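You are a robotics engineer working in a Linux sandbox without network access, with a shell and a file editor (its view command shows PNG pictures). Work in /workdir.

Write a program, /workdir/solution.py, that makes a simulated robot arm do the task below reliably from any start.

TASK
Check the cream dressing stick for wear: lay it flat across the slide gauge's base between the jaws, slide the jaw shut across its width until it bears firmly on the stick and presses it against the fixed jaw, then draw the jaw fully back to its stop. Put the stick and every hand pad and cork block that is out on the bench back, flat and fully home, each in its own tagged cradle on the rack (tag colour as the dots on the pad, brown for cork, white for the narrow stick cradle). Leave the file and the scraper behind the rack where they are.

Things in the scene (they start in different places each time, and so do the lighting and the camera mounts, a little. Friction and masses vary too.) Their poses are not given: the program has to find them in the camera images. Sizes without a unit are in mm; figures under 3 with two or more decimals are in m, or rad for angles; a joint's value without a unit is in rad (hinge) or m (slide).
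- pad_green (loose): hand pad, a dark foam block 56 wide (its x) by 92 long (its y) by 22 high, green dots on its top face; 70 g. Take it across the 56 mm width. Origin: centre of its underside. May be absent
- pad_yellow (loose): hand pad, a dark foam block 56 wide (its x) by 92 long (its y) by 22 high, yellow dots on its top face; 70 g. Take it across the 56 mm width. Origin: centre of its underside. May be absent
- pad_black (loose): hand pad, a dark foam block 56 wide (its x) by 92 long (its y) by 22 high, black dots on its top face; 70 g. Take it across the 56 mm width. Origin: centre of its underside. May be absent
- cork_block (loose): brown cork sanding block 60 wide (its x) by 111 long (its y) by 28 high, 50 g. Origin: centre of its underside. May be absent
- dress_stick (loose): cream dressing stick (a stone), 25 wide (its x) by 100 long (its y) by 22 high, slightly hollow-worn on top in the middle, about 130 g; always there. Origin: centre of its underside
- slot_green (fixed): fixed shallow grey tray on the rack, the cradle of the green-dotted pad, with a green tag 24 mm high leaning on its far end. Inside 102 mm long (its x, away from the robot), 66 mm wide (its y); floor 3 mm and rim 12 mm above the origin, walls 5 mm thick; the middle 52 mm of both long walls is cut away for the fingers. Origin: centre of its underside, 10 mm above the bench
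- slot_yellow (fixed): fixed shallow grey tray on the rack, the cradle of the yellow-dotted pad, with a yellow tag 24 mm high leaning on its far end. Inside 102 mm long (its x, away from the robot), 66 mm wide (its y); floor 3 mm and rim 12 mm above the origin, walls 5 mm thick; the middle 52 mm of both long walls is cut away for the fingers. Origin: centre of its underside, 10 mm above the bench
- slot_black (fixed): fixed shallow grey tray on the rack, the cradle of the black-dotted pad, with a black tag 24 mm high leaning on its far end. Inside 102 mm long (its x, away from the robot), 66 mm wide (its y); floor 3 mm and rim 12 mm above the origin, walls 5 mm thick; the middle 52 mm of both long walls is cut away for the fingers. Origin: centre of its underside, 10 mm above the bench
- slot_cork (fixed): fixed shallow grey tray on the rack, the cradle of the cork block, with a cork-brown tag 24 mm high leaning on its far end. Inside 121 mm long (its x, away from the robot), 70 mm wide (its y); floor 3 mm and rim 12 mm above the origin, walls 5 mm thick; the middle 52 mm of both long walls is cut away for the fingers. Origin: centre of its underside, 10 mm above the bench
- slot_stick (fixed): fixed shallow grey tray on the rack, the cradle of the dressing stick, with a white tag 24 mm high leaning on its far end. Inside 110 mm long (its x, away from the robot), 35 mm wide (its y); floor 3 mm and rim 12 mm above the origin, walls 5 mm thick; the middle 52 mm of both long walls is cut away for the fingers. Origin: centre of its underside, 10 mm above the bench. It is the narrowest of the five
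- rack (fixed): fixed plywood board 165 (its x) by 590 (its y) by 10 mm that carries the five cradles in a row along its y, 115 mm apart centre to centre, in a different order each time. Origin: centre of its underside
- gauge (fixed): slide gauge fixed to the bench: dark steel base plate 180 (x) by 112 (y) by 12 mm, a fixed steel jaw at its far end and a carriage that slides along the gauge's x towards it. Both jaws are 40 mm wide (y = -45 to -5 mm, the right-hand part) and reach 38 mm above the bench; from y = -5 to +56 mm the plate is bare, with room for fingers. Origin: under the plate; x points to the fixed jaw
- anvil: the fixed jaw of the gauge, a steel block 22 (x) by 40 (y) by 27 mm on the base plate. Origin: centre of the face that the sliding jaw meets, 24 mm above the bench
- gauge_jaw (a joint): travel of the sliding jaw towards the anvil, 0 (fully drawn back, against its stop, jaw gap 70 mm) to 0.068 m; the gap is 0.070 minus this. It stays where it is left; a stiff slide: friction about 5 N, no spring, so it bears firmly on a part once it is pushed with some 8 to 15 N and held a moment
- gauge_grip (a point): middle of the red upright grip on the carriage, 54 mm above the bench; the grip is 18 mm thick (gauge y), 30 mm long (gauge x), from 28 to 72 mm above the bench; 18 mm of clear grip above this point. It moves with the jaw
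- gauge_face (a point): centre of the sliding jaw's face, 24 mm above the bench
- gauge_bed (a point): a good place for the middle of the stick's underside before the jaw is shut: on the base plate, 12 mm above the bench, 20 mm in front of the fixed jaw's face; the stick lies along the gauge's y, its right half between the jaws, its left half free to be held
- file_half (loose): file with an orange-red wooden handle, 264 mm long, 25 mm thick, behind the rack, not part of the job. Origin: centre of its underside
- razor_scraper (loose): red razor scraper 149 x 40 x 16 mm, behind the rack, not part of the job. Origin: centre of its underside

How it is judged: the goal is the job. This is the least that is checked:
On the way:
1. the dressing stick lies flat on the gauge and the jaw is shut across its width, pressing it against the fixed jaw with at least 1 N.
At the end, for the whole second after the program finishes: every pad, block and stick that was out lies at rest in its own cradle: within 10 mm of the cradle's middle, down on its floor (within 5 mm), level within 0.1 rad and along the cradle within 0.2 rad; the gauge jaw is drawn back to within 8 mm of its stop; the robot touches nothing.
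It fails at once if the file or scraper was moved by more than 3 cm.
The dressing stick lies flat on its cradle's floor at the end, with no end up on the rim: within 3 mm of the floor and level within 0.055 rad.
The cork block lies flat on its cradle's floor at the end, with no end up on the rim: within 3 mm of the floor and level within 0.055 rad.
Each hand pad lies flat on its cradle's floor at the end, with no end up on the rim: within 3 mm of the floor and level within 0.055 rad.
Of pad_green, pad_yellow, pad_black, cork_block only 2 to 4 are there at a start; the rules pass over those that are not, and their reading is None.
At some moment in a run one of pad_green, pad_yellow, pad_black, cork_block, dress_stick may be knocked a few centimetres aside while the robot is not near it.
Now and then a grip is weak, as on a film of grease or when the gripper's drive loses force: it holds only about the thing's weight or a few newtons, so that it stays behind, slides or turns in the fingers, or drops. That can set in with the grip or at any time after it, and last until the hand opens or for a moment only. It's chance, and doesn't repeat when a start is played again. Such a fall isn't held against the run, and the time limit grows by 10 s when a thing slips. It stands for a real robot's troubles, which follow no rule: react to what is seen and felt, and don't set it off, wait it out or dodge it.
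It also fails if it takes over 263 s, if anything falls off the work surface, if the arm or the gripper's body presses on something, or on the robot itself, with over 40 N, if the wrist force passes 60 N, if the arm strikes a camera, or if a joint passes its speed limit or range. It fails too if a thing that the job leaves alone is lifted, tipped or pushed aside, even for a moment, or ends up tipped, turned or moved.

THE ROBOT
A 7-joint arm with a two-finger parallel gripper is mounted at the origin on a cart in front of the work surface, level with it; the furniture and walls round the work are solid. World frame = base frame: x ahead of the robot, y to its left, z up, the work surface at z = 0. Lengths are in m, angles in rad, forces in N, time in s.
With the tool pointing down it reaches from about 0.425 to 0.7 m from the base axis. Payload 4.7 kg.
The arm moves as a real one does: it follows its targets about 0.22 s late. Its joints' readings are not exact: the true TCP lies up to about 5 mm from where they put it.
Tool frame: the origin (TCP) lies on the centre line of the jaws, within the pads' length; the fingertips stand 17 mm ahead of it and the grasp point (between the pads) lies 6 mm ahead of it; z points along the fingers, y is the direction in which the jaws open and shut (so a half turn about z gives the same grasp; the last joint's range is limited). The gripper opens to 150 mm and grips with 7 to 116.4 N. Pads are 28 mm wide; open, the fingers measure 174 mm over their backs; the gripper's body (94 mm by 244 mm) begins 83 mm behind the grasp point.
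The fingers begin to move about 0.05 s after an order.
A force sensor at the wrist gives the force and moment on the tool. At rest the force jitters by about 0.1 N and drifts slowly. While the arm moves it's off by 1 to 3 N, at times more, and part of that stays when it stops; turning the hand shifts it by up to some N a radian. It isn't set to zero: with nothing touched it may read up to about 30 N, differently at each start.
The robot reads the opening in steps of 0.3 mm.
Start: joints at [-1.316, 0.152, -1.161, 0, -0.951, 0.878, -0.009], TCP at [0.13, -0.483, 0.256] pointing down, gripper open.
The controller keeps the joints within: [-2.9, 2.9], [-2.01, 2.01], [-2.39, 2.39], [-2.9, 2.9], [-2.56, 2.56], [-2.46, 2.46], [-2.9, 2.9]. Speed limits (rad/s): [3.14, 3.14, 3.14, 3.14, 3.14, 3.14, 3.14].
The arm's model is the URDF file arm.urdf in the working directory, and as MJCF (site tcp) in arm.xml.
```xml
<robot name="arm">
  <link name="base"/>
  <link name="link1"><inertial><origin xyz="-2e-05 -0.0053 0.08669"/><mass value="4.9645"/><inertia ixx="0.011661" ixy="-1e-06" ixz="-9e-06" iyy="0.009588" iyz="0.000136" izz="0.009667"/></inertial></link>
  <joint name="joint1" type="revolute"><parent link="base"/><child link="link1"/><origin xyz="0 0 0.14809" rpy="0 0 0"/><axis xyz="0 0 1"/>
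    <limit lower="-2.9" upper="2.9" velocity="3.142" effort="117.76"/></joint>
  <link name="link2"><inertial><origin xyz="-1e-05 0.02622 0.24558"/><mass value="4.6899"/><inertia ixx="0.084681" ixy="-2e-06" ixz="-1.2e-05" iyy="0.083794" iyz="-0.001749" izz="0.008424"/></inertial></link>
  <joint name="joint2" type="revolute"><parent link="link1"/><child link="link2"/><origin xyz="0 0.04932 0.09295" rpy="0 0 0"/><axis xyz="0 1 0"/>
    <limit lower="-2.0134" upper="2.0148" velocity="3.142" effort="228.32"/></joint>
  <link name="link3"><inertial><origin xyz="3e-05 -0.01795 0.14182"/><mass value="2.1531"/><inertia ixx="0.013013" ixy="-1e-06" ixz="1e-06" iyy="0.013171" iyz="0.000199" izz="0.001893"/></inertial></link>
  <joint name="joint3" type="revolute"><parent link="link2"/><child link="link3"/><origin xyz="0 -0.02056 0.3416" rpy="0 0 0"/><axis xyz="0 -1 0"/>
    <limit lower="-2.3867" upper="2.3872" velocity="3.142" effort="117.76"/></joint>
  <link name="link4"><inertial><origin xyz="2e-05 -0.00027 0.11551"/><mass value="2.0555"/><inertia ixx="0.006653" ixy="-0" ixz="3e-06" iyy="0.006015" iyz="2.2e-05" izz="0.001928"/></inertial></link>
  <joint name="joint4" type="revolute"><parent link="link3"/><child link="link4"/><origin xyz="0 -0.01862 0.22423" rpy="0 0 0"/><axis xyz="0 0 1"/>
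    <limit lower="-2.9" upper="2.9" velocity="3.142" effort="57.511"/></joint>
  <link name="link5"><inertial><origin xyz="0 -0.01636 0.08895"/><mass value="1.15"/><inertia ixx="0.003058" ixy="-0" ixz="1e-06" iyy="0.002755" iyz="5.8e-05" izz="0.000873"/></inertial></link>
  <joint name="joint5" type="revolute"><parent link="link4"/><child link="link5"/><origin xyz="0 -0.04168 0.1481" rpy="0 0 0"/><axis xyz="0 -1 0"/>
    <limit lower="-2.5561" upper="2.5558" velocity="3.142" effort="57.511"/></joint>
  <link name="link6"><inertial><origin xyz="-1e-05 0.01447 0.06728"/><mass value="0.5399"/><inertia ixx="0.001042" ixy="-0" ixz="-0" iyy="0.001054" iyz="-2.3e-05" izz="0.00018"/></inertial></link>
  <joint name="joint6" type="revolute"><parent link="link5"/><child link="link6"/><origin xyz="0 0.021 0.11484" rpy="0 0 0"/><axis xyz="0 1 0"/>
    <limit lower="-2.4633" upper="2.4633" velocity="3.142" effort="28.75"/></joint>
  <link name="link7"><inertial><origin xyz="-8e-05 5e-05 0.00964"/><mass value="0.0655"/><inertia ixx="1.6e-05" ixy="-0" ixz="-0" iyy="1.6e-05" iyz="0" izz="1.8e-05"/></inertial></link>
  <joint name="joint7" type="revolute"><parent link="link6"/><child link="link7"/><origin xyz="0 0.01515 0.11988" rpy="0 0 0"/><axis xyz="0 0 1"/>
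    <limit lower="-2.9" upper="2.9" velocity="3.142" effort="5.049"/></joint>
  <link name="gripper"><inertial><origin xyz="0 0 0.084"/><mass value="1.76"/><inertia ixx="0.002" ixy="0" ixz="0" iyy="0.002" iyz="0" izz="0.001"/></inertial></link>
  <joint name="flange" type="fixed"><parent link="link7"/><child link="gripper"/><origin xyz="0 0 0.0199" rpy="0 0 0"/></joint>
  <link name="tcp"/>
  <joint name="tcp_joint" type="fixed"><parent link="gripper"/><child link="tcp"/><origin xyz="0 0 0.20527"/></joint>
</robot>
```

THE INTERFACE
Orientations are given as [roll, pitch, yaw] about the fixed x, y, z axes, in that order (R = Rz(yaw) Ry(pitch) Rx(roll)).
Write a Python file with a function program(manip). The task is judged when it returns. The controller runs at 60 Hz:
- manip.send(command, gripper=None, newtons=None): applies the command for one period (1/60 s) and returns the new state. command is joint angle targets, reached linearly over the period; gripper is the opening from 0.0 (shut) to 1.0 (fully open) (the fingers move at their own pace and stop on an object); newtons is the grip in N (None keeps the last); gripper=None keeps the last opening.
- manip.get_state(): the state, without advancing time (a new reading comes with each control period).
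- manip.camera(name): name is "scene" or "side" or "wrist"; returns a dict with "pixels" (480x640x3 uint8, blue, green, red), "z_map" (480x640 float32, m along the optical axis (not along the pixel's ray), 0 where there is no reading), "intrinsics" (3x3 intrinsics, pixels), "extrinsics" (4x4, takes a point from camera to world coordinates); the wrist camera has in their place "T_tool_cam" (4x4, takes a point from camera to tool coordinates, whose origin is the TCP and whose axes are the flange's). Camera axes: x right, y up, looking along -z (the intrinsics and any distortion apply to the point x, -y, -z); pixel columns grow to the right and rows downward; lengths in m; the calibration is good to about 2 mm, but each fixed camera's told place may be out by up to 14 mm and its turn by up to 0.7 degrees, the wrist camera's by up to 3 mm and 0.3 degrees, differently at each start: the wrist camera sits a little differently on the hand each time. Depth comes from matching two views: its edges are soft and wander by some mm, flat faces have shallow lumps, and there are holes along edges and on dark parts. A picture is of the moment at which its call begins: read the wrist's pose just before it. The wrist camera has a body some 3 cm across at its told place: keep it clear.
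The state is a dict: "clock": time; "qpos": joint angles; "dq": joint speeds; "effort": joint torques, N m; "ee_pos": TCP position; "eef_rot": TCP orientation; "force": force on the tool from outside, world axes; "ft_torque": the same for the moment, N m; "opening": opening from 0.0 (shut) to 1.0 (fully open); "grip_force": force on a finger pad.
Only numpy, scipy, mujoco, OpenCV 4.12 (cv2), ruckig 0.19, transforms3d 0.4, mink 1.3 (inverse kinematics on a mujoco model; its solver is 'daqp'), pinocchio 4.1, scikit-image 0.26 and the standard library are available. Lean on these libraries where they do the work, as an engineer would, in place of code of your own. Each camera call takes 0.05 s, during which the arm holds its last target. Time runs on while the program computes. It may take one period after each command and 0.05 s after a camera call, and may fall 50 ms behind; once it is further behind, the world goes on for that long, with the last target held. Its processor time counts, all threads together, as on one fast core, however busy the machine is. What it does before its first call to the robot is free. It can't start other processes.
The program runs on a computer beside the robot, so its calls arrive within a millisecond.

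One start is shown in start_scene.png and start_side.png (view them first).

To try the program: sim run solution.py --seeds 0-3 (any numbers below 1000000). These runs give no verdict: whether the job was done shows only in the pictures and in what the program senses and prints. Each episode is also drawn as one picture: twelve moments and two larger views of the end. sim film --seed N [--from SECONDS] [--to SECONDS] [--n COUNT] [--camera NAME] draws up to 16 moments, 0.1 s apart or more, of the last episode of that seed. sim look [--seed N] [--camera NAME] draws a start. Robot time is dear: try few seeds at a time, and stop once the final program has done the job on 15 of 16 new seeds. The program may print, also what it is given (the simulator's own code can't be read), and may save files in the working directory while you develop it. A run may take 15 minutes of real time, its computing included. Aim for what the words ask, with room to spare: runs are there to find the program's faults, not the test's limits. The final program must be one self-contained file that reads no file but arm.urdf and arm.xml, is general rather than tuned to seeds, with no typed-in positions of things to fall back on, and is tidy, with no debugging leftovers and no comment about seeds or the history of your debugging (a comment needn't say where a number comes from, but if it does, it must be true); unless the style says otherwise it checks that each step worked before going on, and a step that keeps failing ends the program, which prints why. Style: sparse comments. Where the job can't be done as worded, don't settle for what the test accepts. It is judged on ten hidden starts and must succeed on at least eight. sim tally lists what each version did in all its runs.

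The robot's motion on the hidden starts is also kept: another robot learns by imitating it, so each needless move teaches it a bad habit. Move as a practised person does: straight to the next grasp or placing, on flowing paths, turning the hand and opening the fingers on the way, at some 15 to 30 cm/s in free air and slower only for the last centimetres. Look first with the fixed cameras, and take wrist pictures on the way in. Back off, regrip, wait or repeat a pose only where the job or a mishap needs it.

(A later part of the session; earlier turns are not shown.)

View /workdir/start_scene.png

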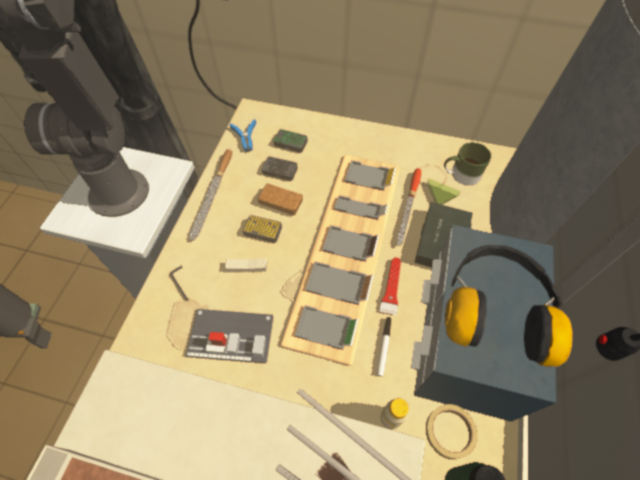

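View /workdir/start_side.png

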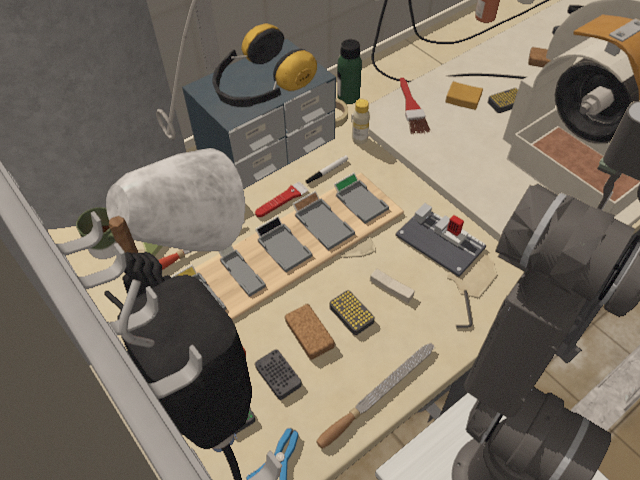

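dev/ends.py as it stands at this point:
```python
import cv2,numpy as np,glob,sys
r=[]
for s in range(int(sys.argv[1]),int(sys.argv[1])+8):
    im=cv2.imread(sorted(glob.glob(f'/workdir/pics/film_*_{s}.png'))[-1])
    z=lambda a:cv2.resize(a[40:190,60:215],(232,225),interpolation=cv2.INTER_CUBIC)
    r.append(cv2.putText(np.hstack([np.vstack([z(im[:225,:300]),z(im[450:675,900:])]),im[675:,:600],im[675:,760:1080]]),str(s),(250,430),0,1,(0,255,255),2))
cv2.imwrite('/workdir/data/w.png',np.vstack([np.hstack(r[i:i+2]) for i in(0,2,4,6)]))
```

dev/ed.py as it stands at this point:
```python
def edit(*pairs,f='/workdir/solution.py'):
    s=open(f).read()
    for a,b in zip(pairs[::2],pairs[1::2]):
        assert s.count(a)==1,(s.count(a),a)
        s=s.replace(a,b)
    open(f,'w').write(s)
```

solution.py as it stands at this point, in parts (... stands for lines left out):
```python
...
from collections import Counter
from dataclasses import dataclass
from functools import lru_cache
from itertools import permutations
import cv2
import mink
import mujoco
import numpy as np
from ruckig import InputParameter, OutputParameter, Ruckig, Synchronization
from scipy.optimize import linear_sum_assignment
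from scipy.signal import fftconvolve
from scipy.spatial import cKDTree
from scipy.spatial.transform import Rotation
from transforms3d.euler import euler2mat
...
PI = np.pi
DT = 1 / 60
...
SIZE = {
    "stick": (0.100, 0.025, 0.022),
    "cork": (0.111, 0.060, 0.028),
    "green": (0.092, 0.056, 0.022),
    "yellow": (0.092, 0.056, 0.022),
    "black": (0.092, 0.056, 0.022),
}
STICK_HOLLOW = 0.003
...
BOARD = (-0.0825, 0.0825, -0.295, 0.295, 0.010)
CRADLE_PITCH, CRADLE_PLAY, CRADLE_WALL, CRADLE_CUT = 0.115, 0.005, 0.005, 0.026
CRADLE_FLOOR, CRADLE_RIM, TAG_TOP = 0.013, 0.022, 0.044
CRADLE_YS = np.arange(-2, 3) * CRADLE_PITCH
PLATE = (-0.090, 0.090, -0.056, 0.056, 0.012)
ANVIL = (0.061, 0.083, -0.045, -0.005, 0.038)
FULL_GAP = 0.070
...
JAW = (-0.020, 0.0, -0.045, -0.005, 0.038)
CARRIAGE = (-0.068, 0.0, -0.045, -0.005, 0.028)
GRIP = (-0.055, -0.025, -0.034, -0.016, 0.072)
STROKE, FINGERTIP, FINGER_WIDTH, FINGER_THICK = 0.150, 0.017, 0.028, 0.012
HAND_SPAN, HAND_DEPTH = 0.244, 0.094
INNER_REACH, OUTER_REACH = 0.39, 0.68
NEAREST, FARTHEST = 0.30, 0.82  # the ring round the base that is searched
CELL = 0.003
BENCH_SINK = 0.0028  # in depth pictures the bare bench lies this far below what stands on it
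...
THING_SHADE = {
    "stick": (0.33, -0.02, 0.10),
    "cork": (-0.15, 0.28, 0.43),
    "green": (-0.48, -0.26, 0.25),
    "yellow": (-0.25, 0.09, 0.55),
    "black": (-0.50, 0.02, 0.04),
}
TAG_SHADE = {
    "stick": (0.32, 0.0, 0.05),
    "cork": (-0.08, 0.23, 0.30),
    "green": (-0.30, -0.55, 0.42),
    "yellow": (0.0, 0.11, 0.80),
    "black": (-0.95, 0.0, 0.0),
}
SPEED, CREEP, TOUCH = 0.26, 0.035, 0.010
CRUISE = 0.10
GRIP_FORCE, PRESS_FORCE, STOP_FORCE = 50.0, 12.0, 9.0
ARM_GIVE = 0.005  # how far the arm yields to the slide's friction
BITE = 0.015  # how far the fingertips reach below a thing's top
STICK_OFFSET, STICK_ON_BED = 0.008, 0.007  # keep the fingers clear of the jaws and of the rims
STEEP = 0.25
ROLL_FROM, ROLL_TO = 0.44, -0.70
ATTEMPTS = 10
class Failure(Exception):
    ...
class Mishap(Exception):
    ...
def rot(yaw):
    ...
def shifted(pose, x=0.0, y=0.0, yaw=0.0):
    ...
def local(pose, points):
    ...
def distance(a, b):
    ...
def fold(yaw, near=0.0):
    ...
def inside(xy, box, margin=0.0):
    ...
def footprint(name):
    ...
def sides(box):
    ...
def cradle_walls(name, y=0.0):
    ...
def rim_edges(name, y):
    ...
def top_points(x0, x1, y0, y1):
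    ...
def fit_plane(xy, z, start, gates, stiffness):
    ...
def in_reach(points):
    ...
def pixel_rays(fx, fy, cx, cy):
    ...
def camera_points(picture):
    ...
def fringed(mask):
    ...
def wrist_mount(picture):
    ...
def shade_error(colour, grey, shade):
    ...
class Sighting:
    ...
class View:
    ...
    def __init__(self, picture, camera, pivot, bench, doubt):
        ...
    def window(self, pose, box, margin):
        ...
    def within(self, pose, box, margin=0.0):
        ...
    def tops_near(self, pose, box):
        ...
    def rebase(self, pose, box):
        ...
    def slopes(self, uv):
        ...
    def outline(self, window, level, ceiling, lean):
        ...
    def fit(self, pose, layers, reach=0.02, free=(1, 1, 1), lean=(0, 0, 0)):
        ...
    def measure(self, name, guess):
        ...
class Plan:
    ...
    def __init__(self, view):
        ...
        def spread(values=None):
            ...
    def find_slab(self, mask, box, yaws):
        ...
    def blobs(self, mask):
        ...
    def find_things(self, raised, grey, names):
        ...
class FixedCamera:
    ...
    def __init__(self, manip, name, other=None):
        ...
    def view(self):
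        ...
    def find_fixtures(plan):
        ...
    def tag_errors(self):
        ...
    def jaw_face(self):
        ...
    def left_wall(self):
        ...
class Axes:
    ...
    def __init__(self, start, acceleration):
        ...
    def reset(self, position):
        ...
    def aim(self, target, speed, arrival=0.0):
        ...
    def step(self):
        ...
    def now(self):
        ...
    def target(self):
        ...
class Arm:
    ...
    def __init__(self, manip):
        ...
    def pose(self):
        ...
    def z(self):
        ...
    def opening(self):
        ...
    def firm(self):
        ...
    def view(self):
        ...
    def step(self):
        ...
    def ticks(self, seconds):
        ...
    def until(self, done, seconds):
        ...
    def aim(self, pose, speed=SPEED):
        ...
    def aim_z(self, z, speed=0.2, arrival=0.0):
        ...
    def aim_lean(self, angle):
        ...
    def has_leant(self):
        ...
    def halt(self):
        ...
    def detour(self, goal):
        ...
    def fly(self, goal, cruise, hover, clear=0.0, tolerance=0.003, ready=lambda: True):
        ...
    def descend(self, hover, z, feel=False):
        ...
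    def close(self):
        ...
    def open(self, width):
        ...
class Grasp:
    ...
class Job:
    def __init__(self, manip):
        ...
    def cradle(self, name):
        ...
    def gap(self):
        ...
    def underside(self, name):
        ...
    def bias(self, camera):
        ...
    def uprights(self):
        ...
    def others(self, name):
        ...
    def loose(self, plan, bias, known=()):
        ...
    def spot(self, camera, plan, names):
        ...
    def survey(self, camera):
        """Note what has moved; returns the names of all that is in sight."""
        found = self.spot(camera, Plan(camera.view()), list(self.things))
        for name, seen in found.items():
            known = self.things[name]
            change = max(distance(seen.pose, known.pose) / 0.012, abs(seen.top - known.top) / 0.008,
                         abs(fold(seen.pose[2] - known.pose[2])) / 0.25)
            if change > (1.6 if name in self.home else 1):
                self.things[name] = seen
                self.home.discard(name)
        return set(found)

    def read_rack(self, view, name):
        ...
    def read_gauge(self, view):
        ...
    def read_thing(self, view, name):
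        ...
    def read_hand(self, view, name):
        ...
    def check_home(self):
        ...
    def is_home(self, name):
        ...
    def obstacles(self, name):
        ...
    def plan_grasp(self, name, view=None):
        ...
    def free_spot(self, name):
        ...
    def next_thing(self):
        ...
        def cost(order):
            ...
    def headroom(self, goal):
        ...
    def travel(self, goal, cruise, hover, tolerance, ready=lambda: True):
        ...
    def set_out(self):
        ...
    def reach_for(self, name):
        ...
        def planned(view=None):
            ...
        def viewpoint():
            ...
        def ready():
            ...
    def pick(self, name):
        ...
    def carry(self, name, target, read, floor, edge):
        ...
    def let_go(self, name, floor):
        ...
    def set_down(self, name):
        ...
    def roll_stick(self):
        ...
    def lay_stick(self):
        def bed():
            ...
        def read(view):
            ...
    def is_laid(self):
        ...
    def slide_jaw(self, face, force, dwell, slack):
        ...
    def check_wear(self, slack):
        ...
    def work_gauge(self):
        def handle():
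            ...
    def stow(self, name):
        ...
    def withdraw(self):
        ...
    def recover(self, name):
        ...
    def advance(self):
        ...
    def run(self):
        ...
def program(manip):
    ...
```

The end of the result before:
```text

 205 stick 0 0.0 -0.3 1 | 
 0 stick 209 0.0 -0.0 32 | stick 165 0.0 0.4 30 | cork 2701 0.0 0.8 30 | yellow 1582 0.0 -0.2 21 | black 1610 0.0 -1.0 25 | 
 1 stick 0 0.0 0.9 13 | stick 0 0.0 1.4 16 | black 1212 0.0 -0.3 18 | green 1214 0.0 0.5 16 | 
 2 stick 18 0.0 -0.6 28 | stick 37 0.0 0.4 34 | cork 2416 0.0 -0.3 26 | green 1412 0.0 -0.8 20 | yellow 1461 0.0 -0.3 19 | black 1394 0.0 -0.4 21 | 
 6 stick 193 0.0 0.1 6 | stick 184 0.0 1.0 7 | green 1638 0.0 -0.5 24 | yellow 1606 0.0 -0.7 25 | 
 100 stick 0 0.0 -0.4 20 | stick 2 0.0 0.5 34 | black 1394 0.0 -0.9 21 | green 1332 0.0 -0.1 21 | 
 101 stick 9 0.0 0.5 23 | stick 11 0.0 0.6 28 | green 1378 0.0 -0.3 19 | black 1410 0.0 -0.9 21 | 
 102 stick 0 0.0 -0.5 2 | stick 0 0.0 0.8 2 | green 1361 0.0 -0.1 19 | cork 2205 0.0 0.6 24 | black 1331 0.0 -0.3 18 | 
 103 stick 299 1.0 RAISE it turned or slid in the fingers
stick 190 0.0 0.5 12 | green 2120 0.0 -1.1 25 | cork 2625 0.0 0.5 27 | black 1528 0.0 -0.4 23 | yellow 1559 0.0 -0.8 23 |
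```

```bash
cd /workdir; python3 -c "
import pickle;l,p,e=pickle.load(open('data/r103.pkl','rb'));print([round(x[1]['clock'],1) for x in p[:6]],[x for x in e if 'read_hand' in x][0])"; md5sum solution.py; sim run solution.py --seeds 300-303 | grep -v picture:; sim run solution.py --seeds 304-307 | grep -v picture:; python3 dev/ends.py 300
```

View /workdir/data/w.png

```text
[0.0, 0.1, 0.2, 18.8, 22.3, 24.4]   8.94 read_hand 0.0080
7ab4102f495717ae19e01973c84cefb3  solution.py
seed 300: ran (56.03 s, 0.12 s of it while the program computed)
  peaks (forces smoothed over 0.04 s; joint_speed as a share of its limit): {'wrist_N': 30.02, 'joint_speed': 0.41}
  printed:
    Done: stick gauged, jaw drawn back; in their cradles: black, cork, green, stick, yellow
seed 301: ran (53.33 s, 0.12 s of it while the program computed)
  peaks (forces smoothed over 0.04 s; joint_speed as a share of its limit): {'wrist_N': 28.12, 'joint_speed': 0.26}
  printed:
    black: there is no room for the fingers (40.8 s)
    black: it does not lie flat in its cradle (42.0 s)
    yellow: the grip is weak; gripping again
    Done: stick gauged, jaw drawn back; in their cradles: black, green, stick, yellow
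seed 302: ran (48.96 s, 0.11 s of it while the program computed)
  peaks (forces smoothed over 0.04 s; joint_speed as a share of its limit): {'wrist_N': 27.13, 'joint_speed': 0.43}
  printed:
    Done: stick gauged, jaw drawn back; in their cradles: black, cork, stick, yellow
seed 303: ran (40.07 s, 0.12 s of it while the program computed)
  peaks (forces smoothed over 0.04 s; joint_speed as a share of its limit): {'wrist_N': 27.1, 'joint_speed': 0.38}
  printed:
    Done: stick gauged, jaw drawn back; in their cradles: black, stick, yellow
4 run
seed 304: ran (43.8 s, 0.07 s of it while the program computed)
  peaks (forces smoothed over 0.04 s; joint_speed as a share of its limit): {'wrist_N': 27.36, 'joint_speed': 0.26}
  printed:
    stick: the grip is weak; gripping again
    Done: stick gauged, jaw drawn back; in their cradles: cork, green, stick
seed 305: ran (54.18 s, 0.12 s of it while the program computed)
  peaks (forces smoothed over 0.04 s; joint_speed as a share of its limit): {'wrist_N': 25.32, 'joint_speed': 0.43}
  printed:
    Done: stick gauged, jaw drawn back; in their cradles: black, cork, green, stick, yellow
seed 306: ran (57.52 s, 0.05 s of it while the program computed)
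  peaks (forces smoothed over 0.04 s; joint_speed as a share of its limit): {'wrist_N': 24.99, 'joint_speed': 0.27}
  printed:
    Done: stick gauged, jaw drawn back; in their cradles: black, cork, green, stick, yellow
seed 307: ran (40.24 s, 0.11 s of it while the program computed)
  peaks (forces smoothed over 0.04 s; joint_speed as a share of its limit): {'wrist_N': 28.33, 'joint_speed': 0.43}
  printed:
    Done: stick gauged, jaw drawn back; in their cradles: black, cork, stick
4 run
```

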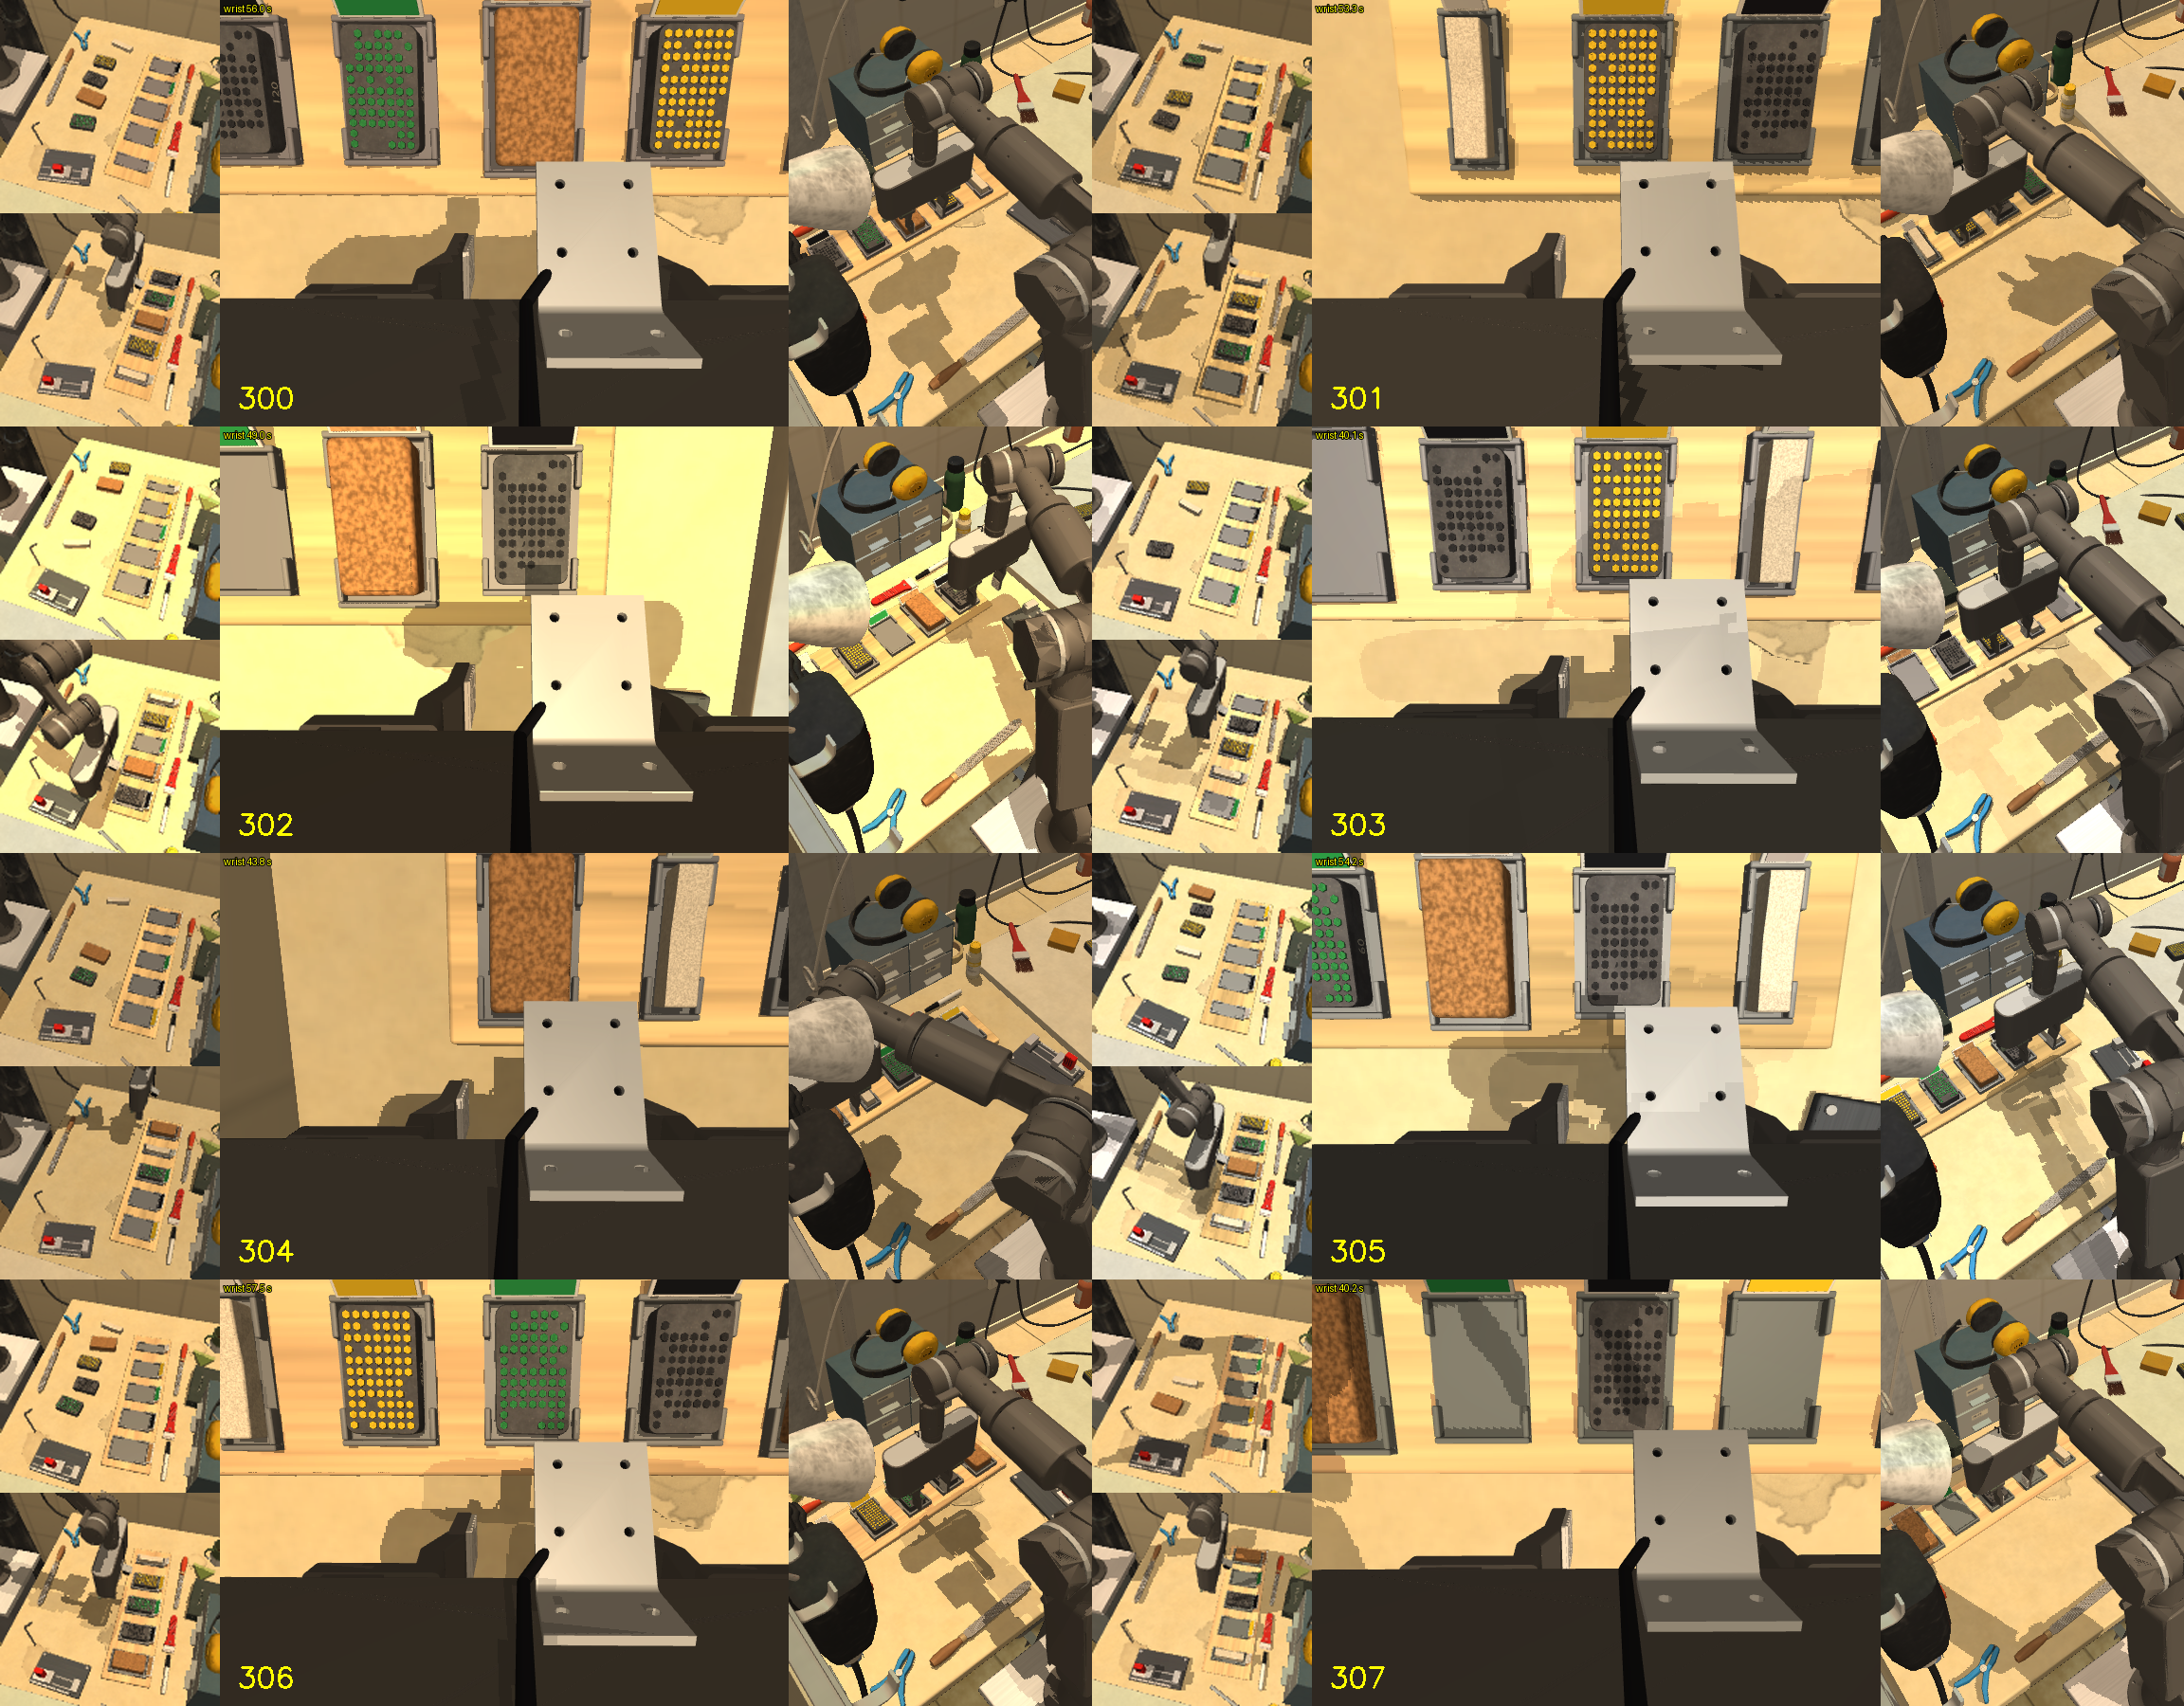

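```bash
cd /workdir; for c in scene side; do cp $(sim film --seed 301 --from 40.6 --to 43.6 --n 8 --camera $c | awk '{print $2}') data/$c.png; done; python3 -c "
import cv2,numpy as np
cv2.imwrite('data/w.png',cv2.resize(np.vstack([cv2.imread(f'data/{c}.png') for c in('scene','side')]),None,fx=1.6,fy=1.6))"
```

View /workdir/data/w.png

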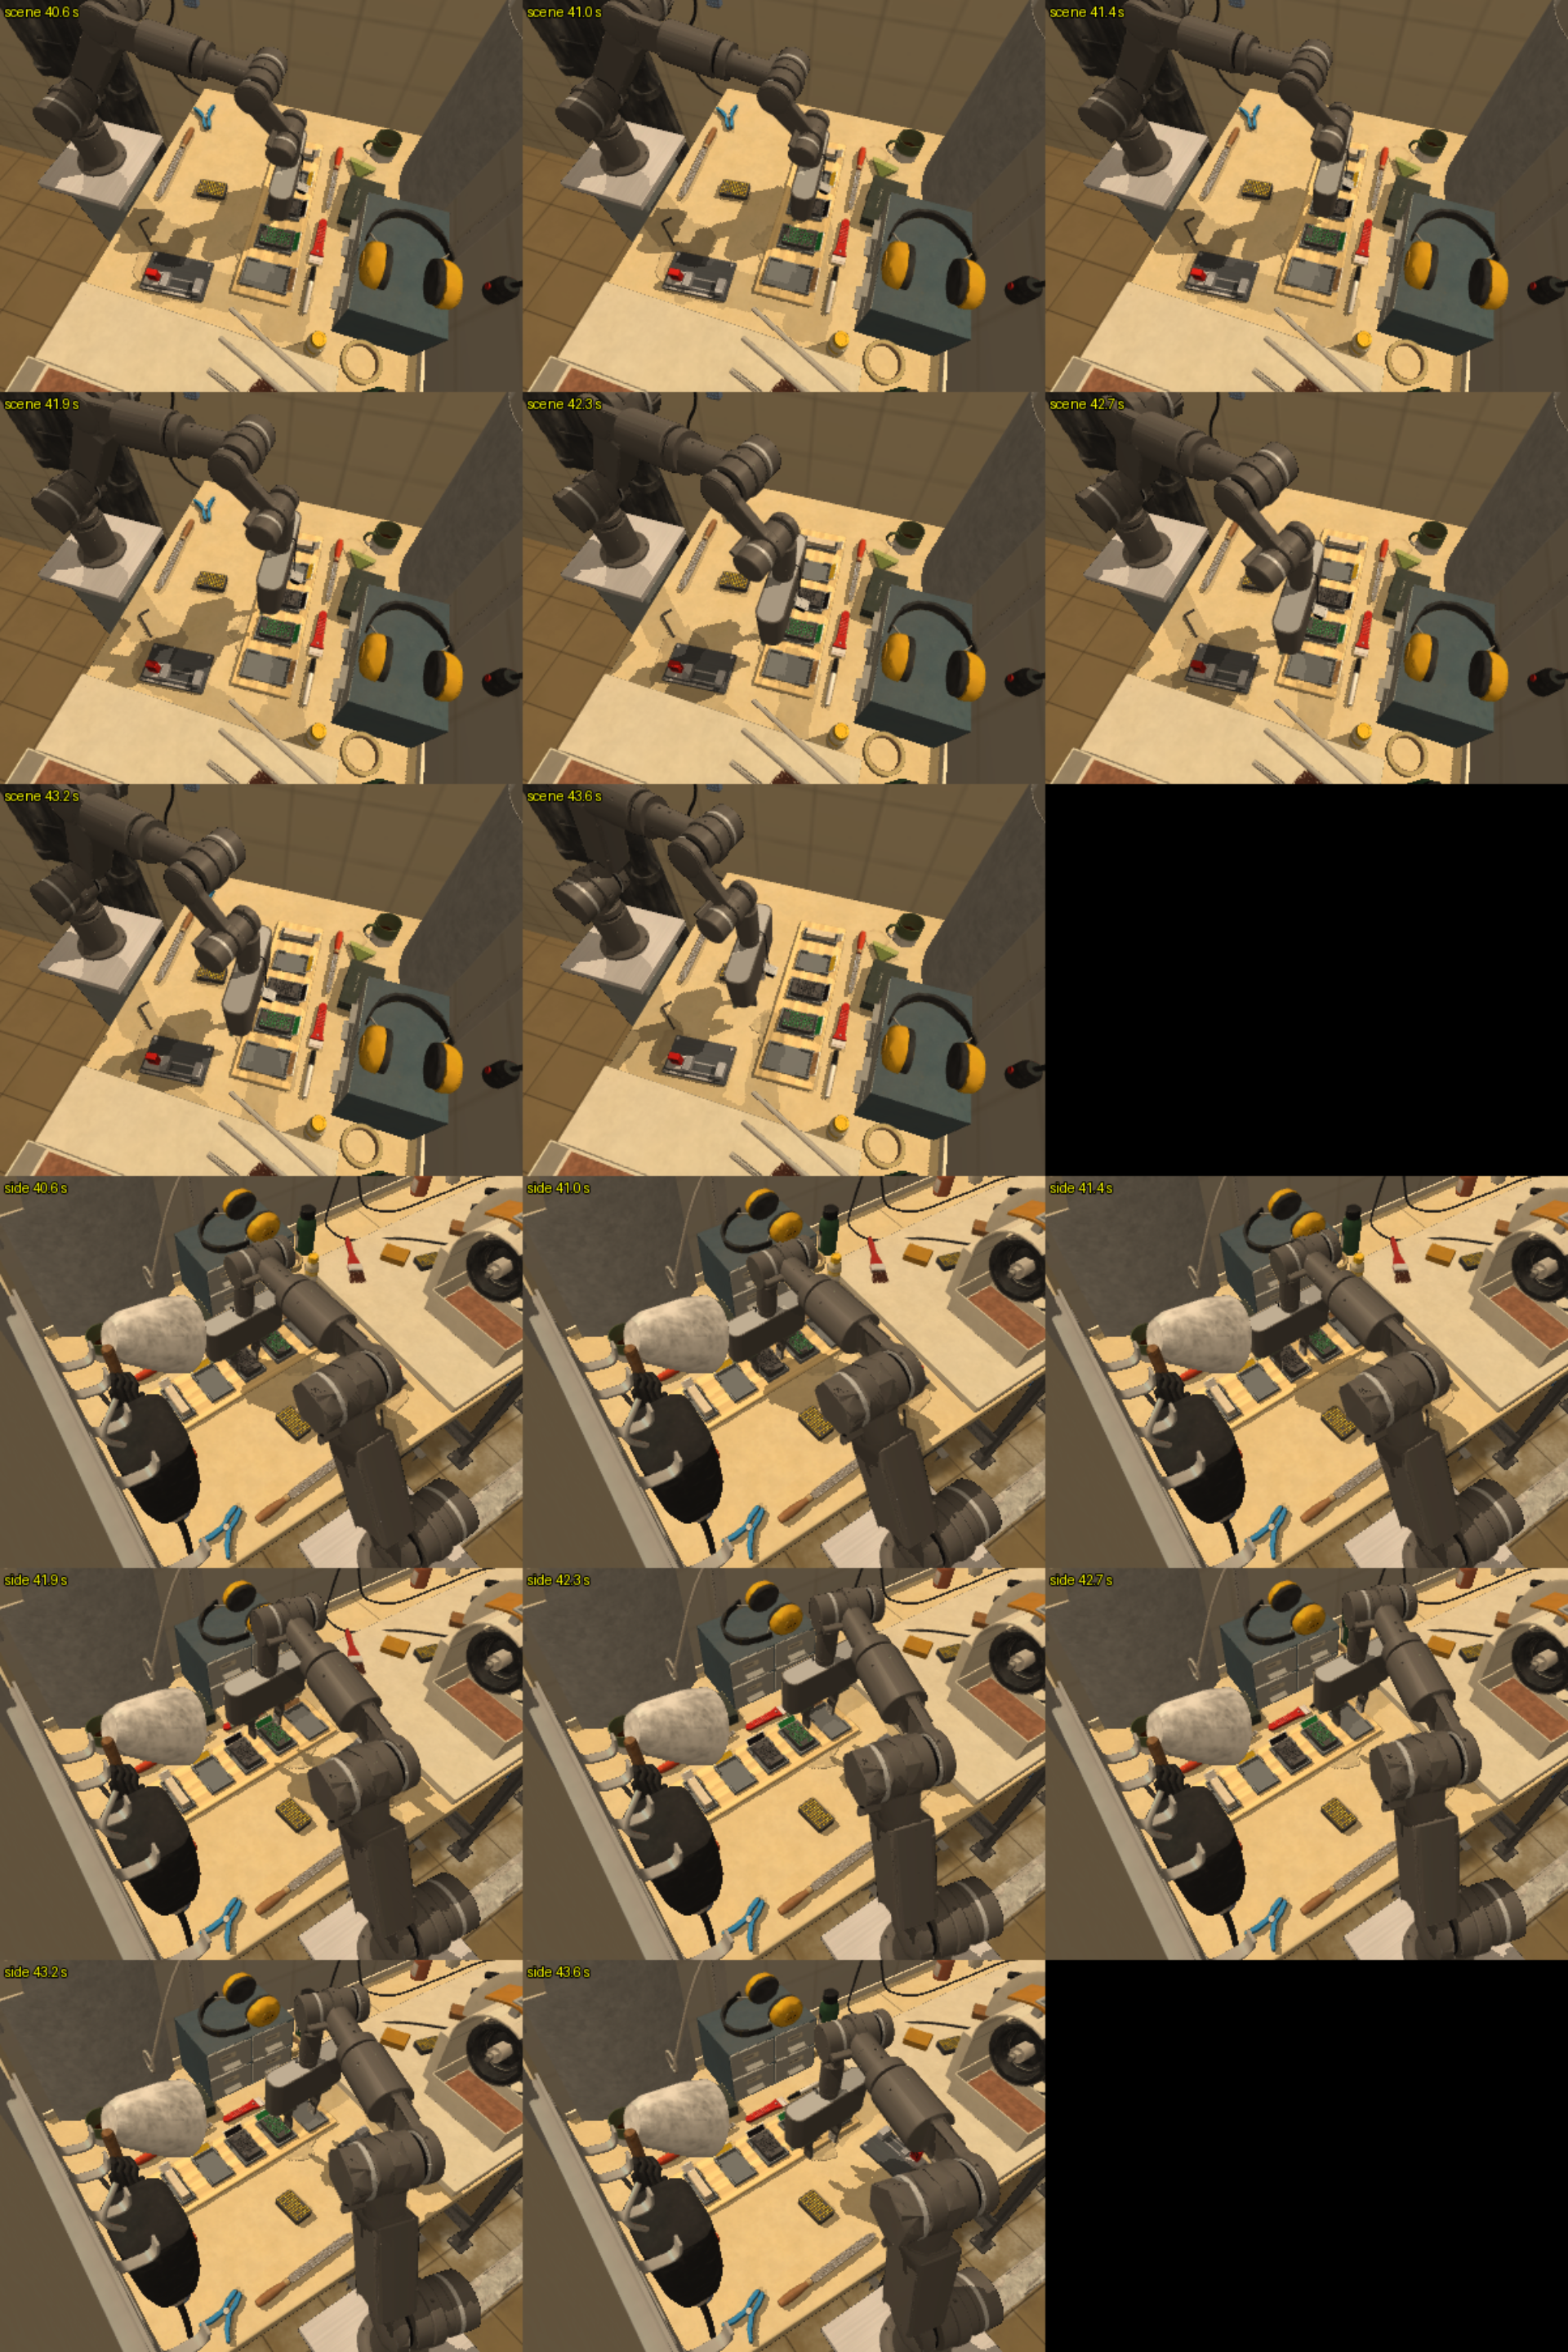

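```bash
cd /workdir; python3 - <<'E'
import sys;sys.path.insert(0,'dev')
from ed import edit
edit('''        for name, seen in found.items():
            known = self.things[name]
''','''        unseen = [thing for name, thing in self.things.items() if name not in found]
        for name, seen in list(found.items()):
            at_fingers = self.arm.z < CRUISE and distance(seen.pose, self.arm.pose) < 0.07
            misnamed = any(distance(seen.pose, other.pose) < 0.02 and abs(seen.top - other.top) < 0.01
                           for other in unseen)
            if at_fingers or misnamed:
                del found[name]
                continue
            known = self.things[name]
''')
E
md5sum solution.py; sim run solution.py --seeds 400-403 | grep -v picture:; sim run solution.py --seeds 404-407 | grep -v picture:; python3 dev/ends.py 400
```

View /workdir/data/w.png

```text
ebbf81da508480cf46a6585104c92aba  solution.py
seed 400: ran (42.52 s, 0.05 s of it while the program computed)
  peaks (forces smoothed over 0.04 s; joint_speed as a share of its limit): {'wrist_N': 26.15, 'joint_speed': 0.25}
  printed:
    Done: stick gauged, jaw drawn back; in their cradles: black, green, stick
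seed 401: ran (49.47 s, 0.05 s of it while the program computed)
  peaks (forces smoothed over 0.04 s; joint_speed as a share of its limit): {'wrist_N': 29.61, 'joint_speed': 0.29}
  printed:
    stick: the grip is weak; gripping again
    Done: stick gauged, jaw drawn back; in their cradles: black, green, stick, yellow
seed 402: ran (46.83 s)
  peaks (forces smoothed over 0.04 s; joint_speed as a share of its limit): {'wrist_N': 29.15, 'joint_speed': 0.37}
  printed:
    Done: stick gauged, jaw drawn back; in their cradles: black, green, stick, yellow
seed 403: ran (42.13 s, 0.05 s of it while the program computed)
  peaks (forces smoothed over 0.04 s; joint_speed as a share of its limit): {'wrist_N': 29.59, 'joint_speed': 0.28}
  printed:
    Done: stick gauged, jaw drawn back; in their cradles: green, stick, yellow
4 run
seed 404: ran (40.73 s, 0.05 s of it while the program computed)
  peaks (forces smoothed over 0.04 s; joint_speed as a share of its limit): {'wrist_N': 27.55, 'joint_speed': 0.29}
  printed:
    Done: stick gauged, jaw drawn back; in their cradles: black, green, stick
seed 405: ran (42.42 s)
  peaks (forces smoothed over 0.04 s; joint_speed as a share of its limit): {'wrist_N': 28.59, 'joint_speed': 0.29}
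  printed:
    stick: the grip is weak; gripping again
    Done: stick gauged, jaw drawn back; in their cradles: cork, green, stick
seed 406: ran (42.9 s)
  peaks (forces smoothed over 0.04 s; joint_speed as a share of its limit): {'wrist_N': 25.94, 'joint_speed': 0.27}
  printed:
    Done: stick gauged, jaw drawn back; in their cradles: black, cork, stick
seed 407: ran (44.83 s, 0.05 s of it while the program computed)
  peaks (forces smoothed over 0.04 s; joint_speed as a share of its limit): {'wrist_N': 28.37, 'joint_speed': 0.38}
  printed:
    stick: it does not lie flat in its cradle (22.9 s)
    Done: stick gauged, jaw drawn back; in their cradles: cork, stick, yellow
4 run
```

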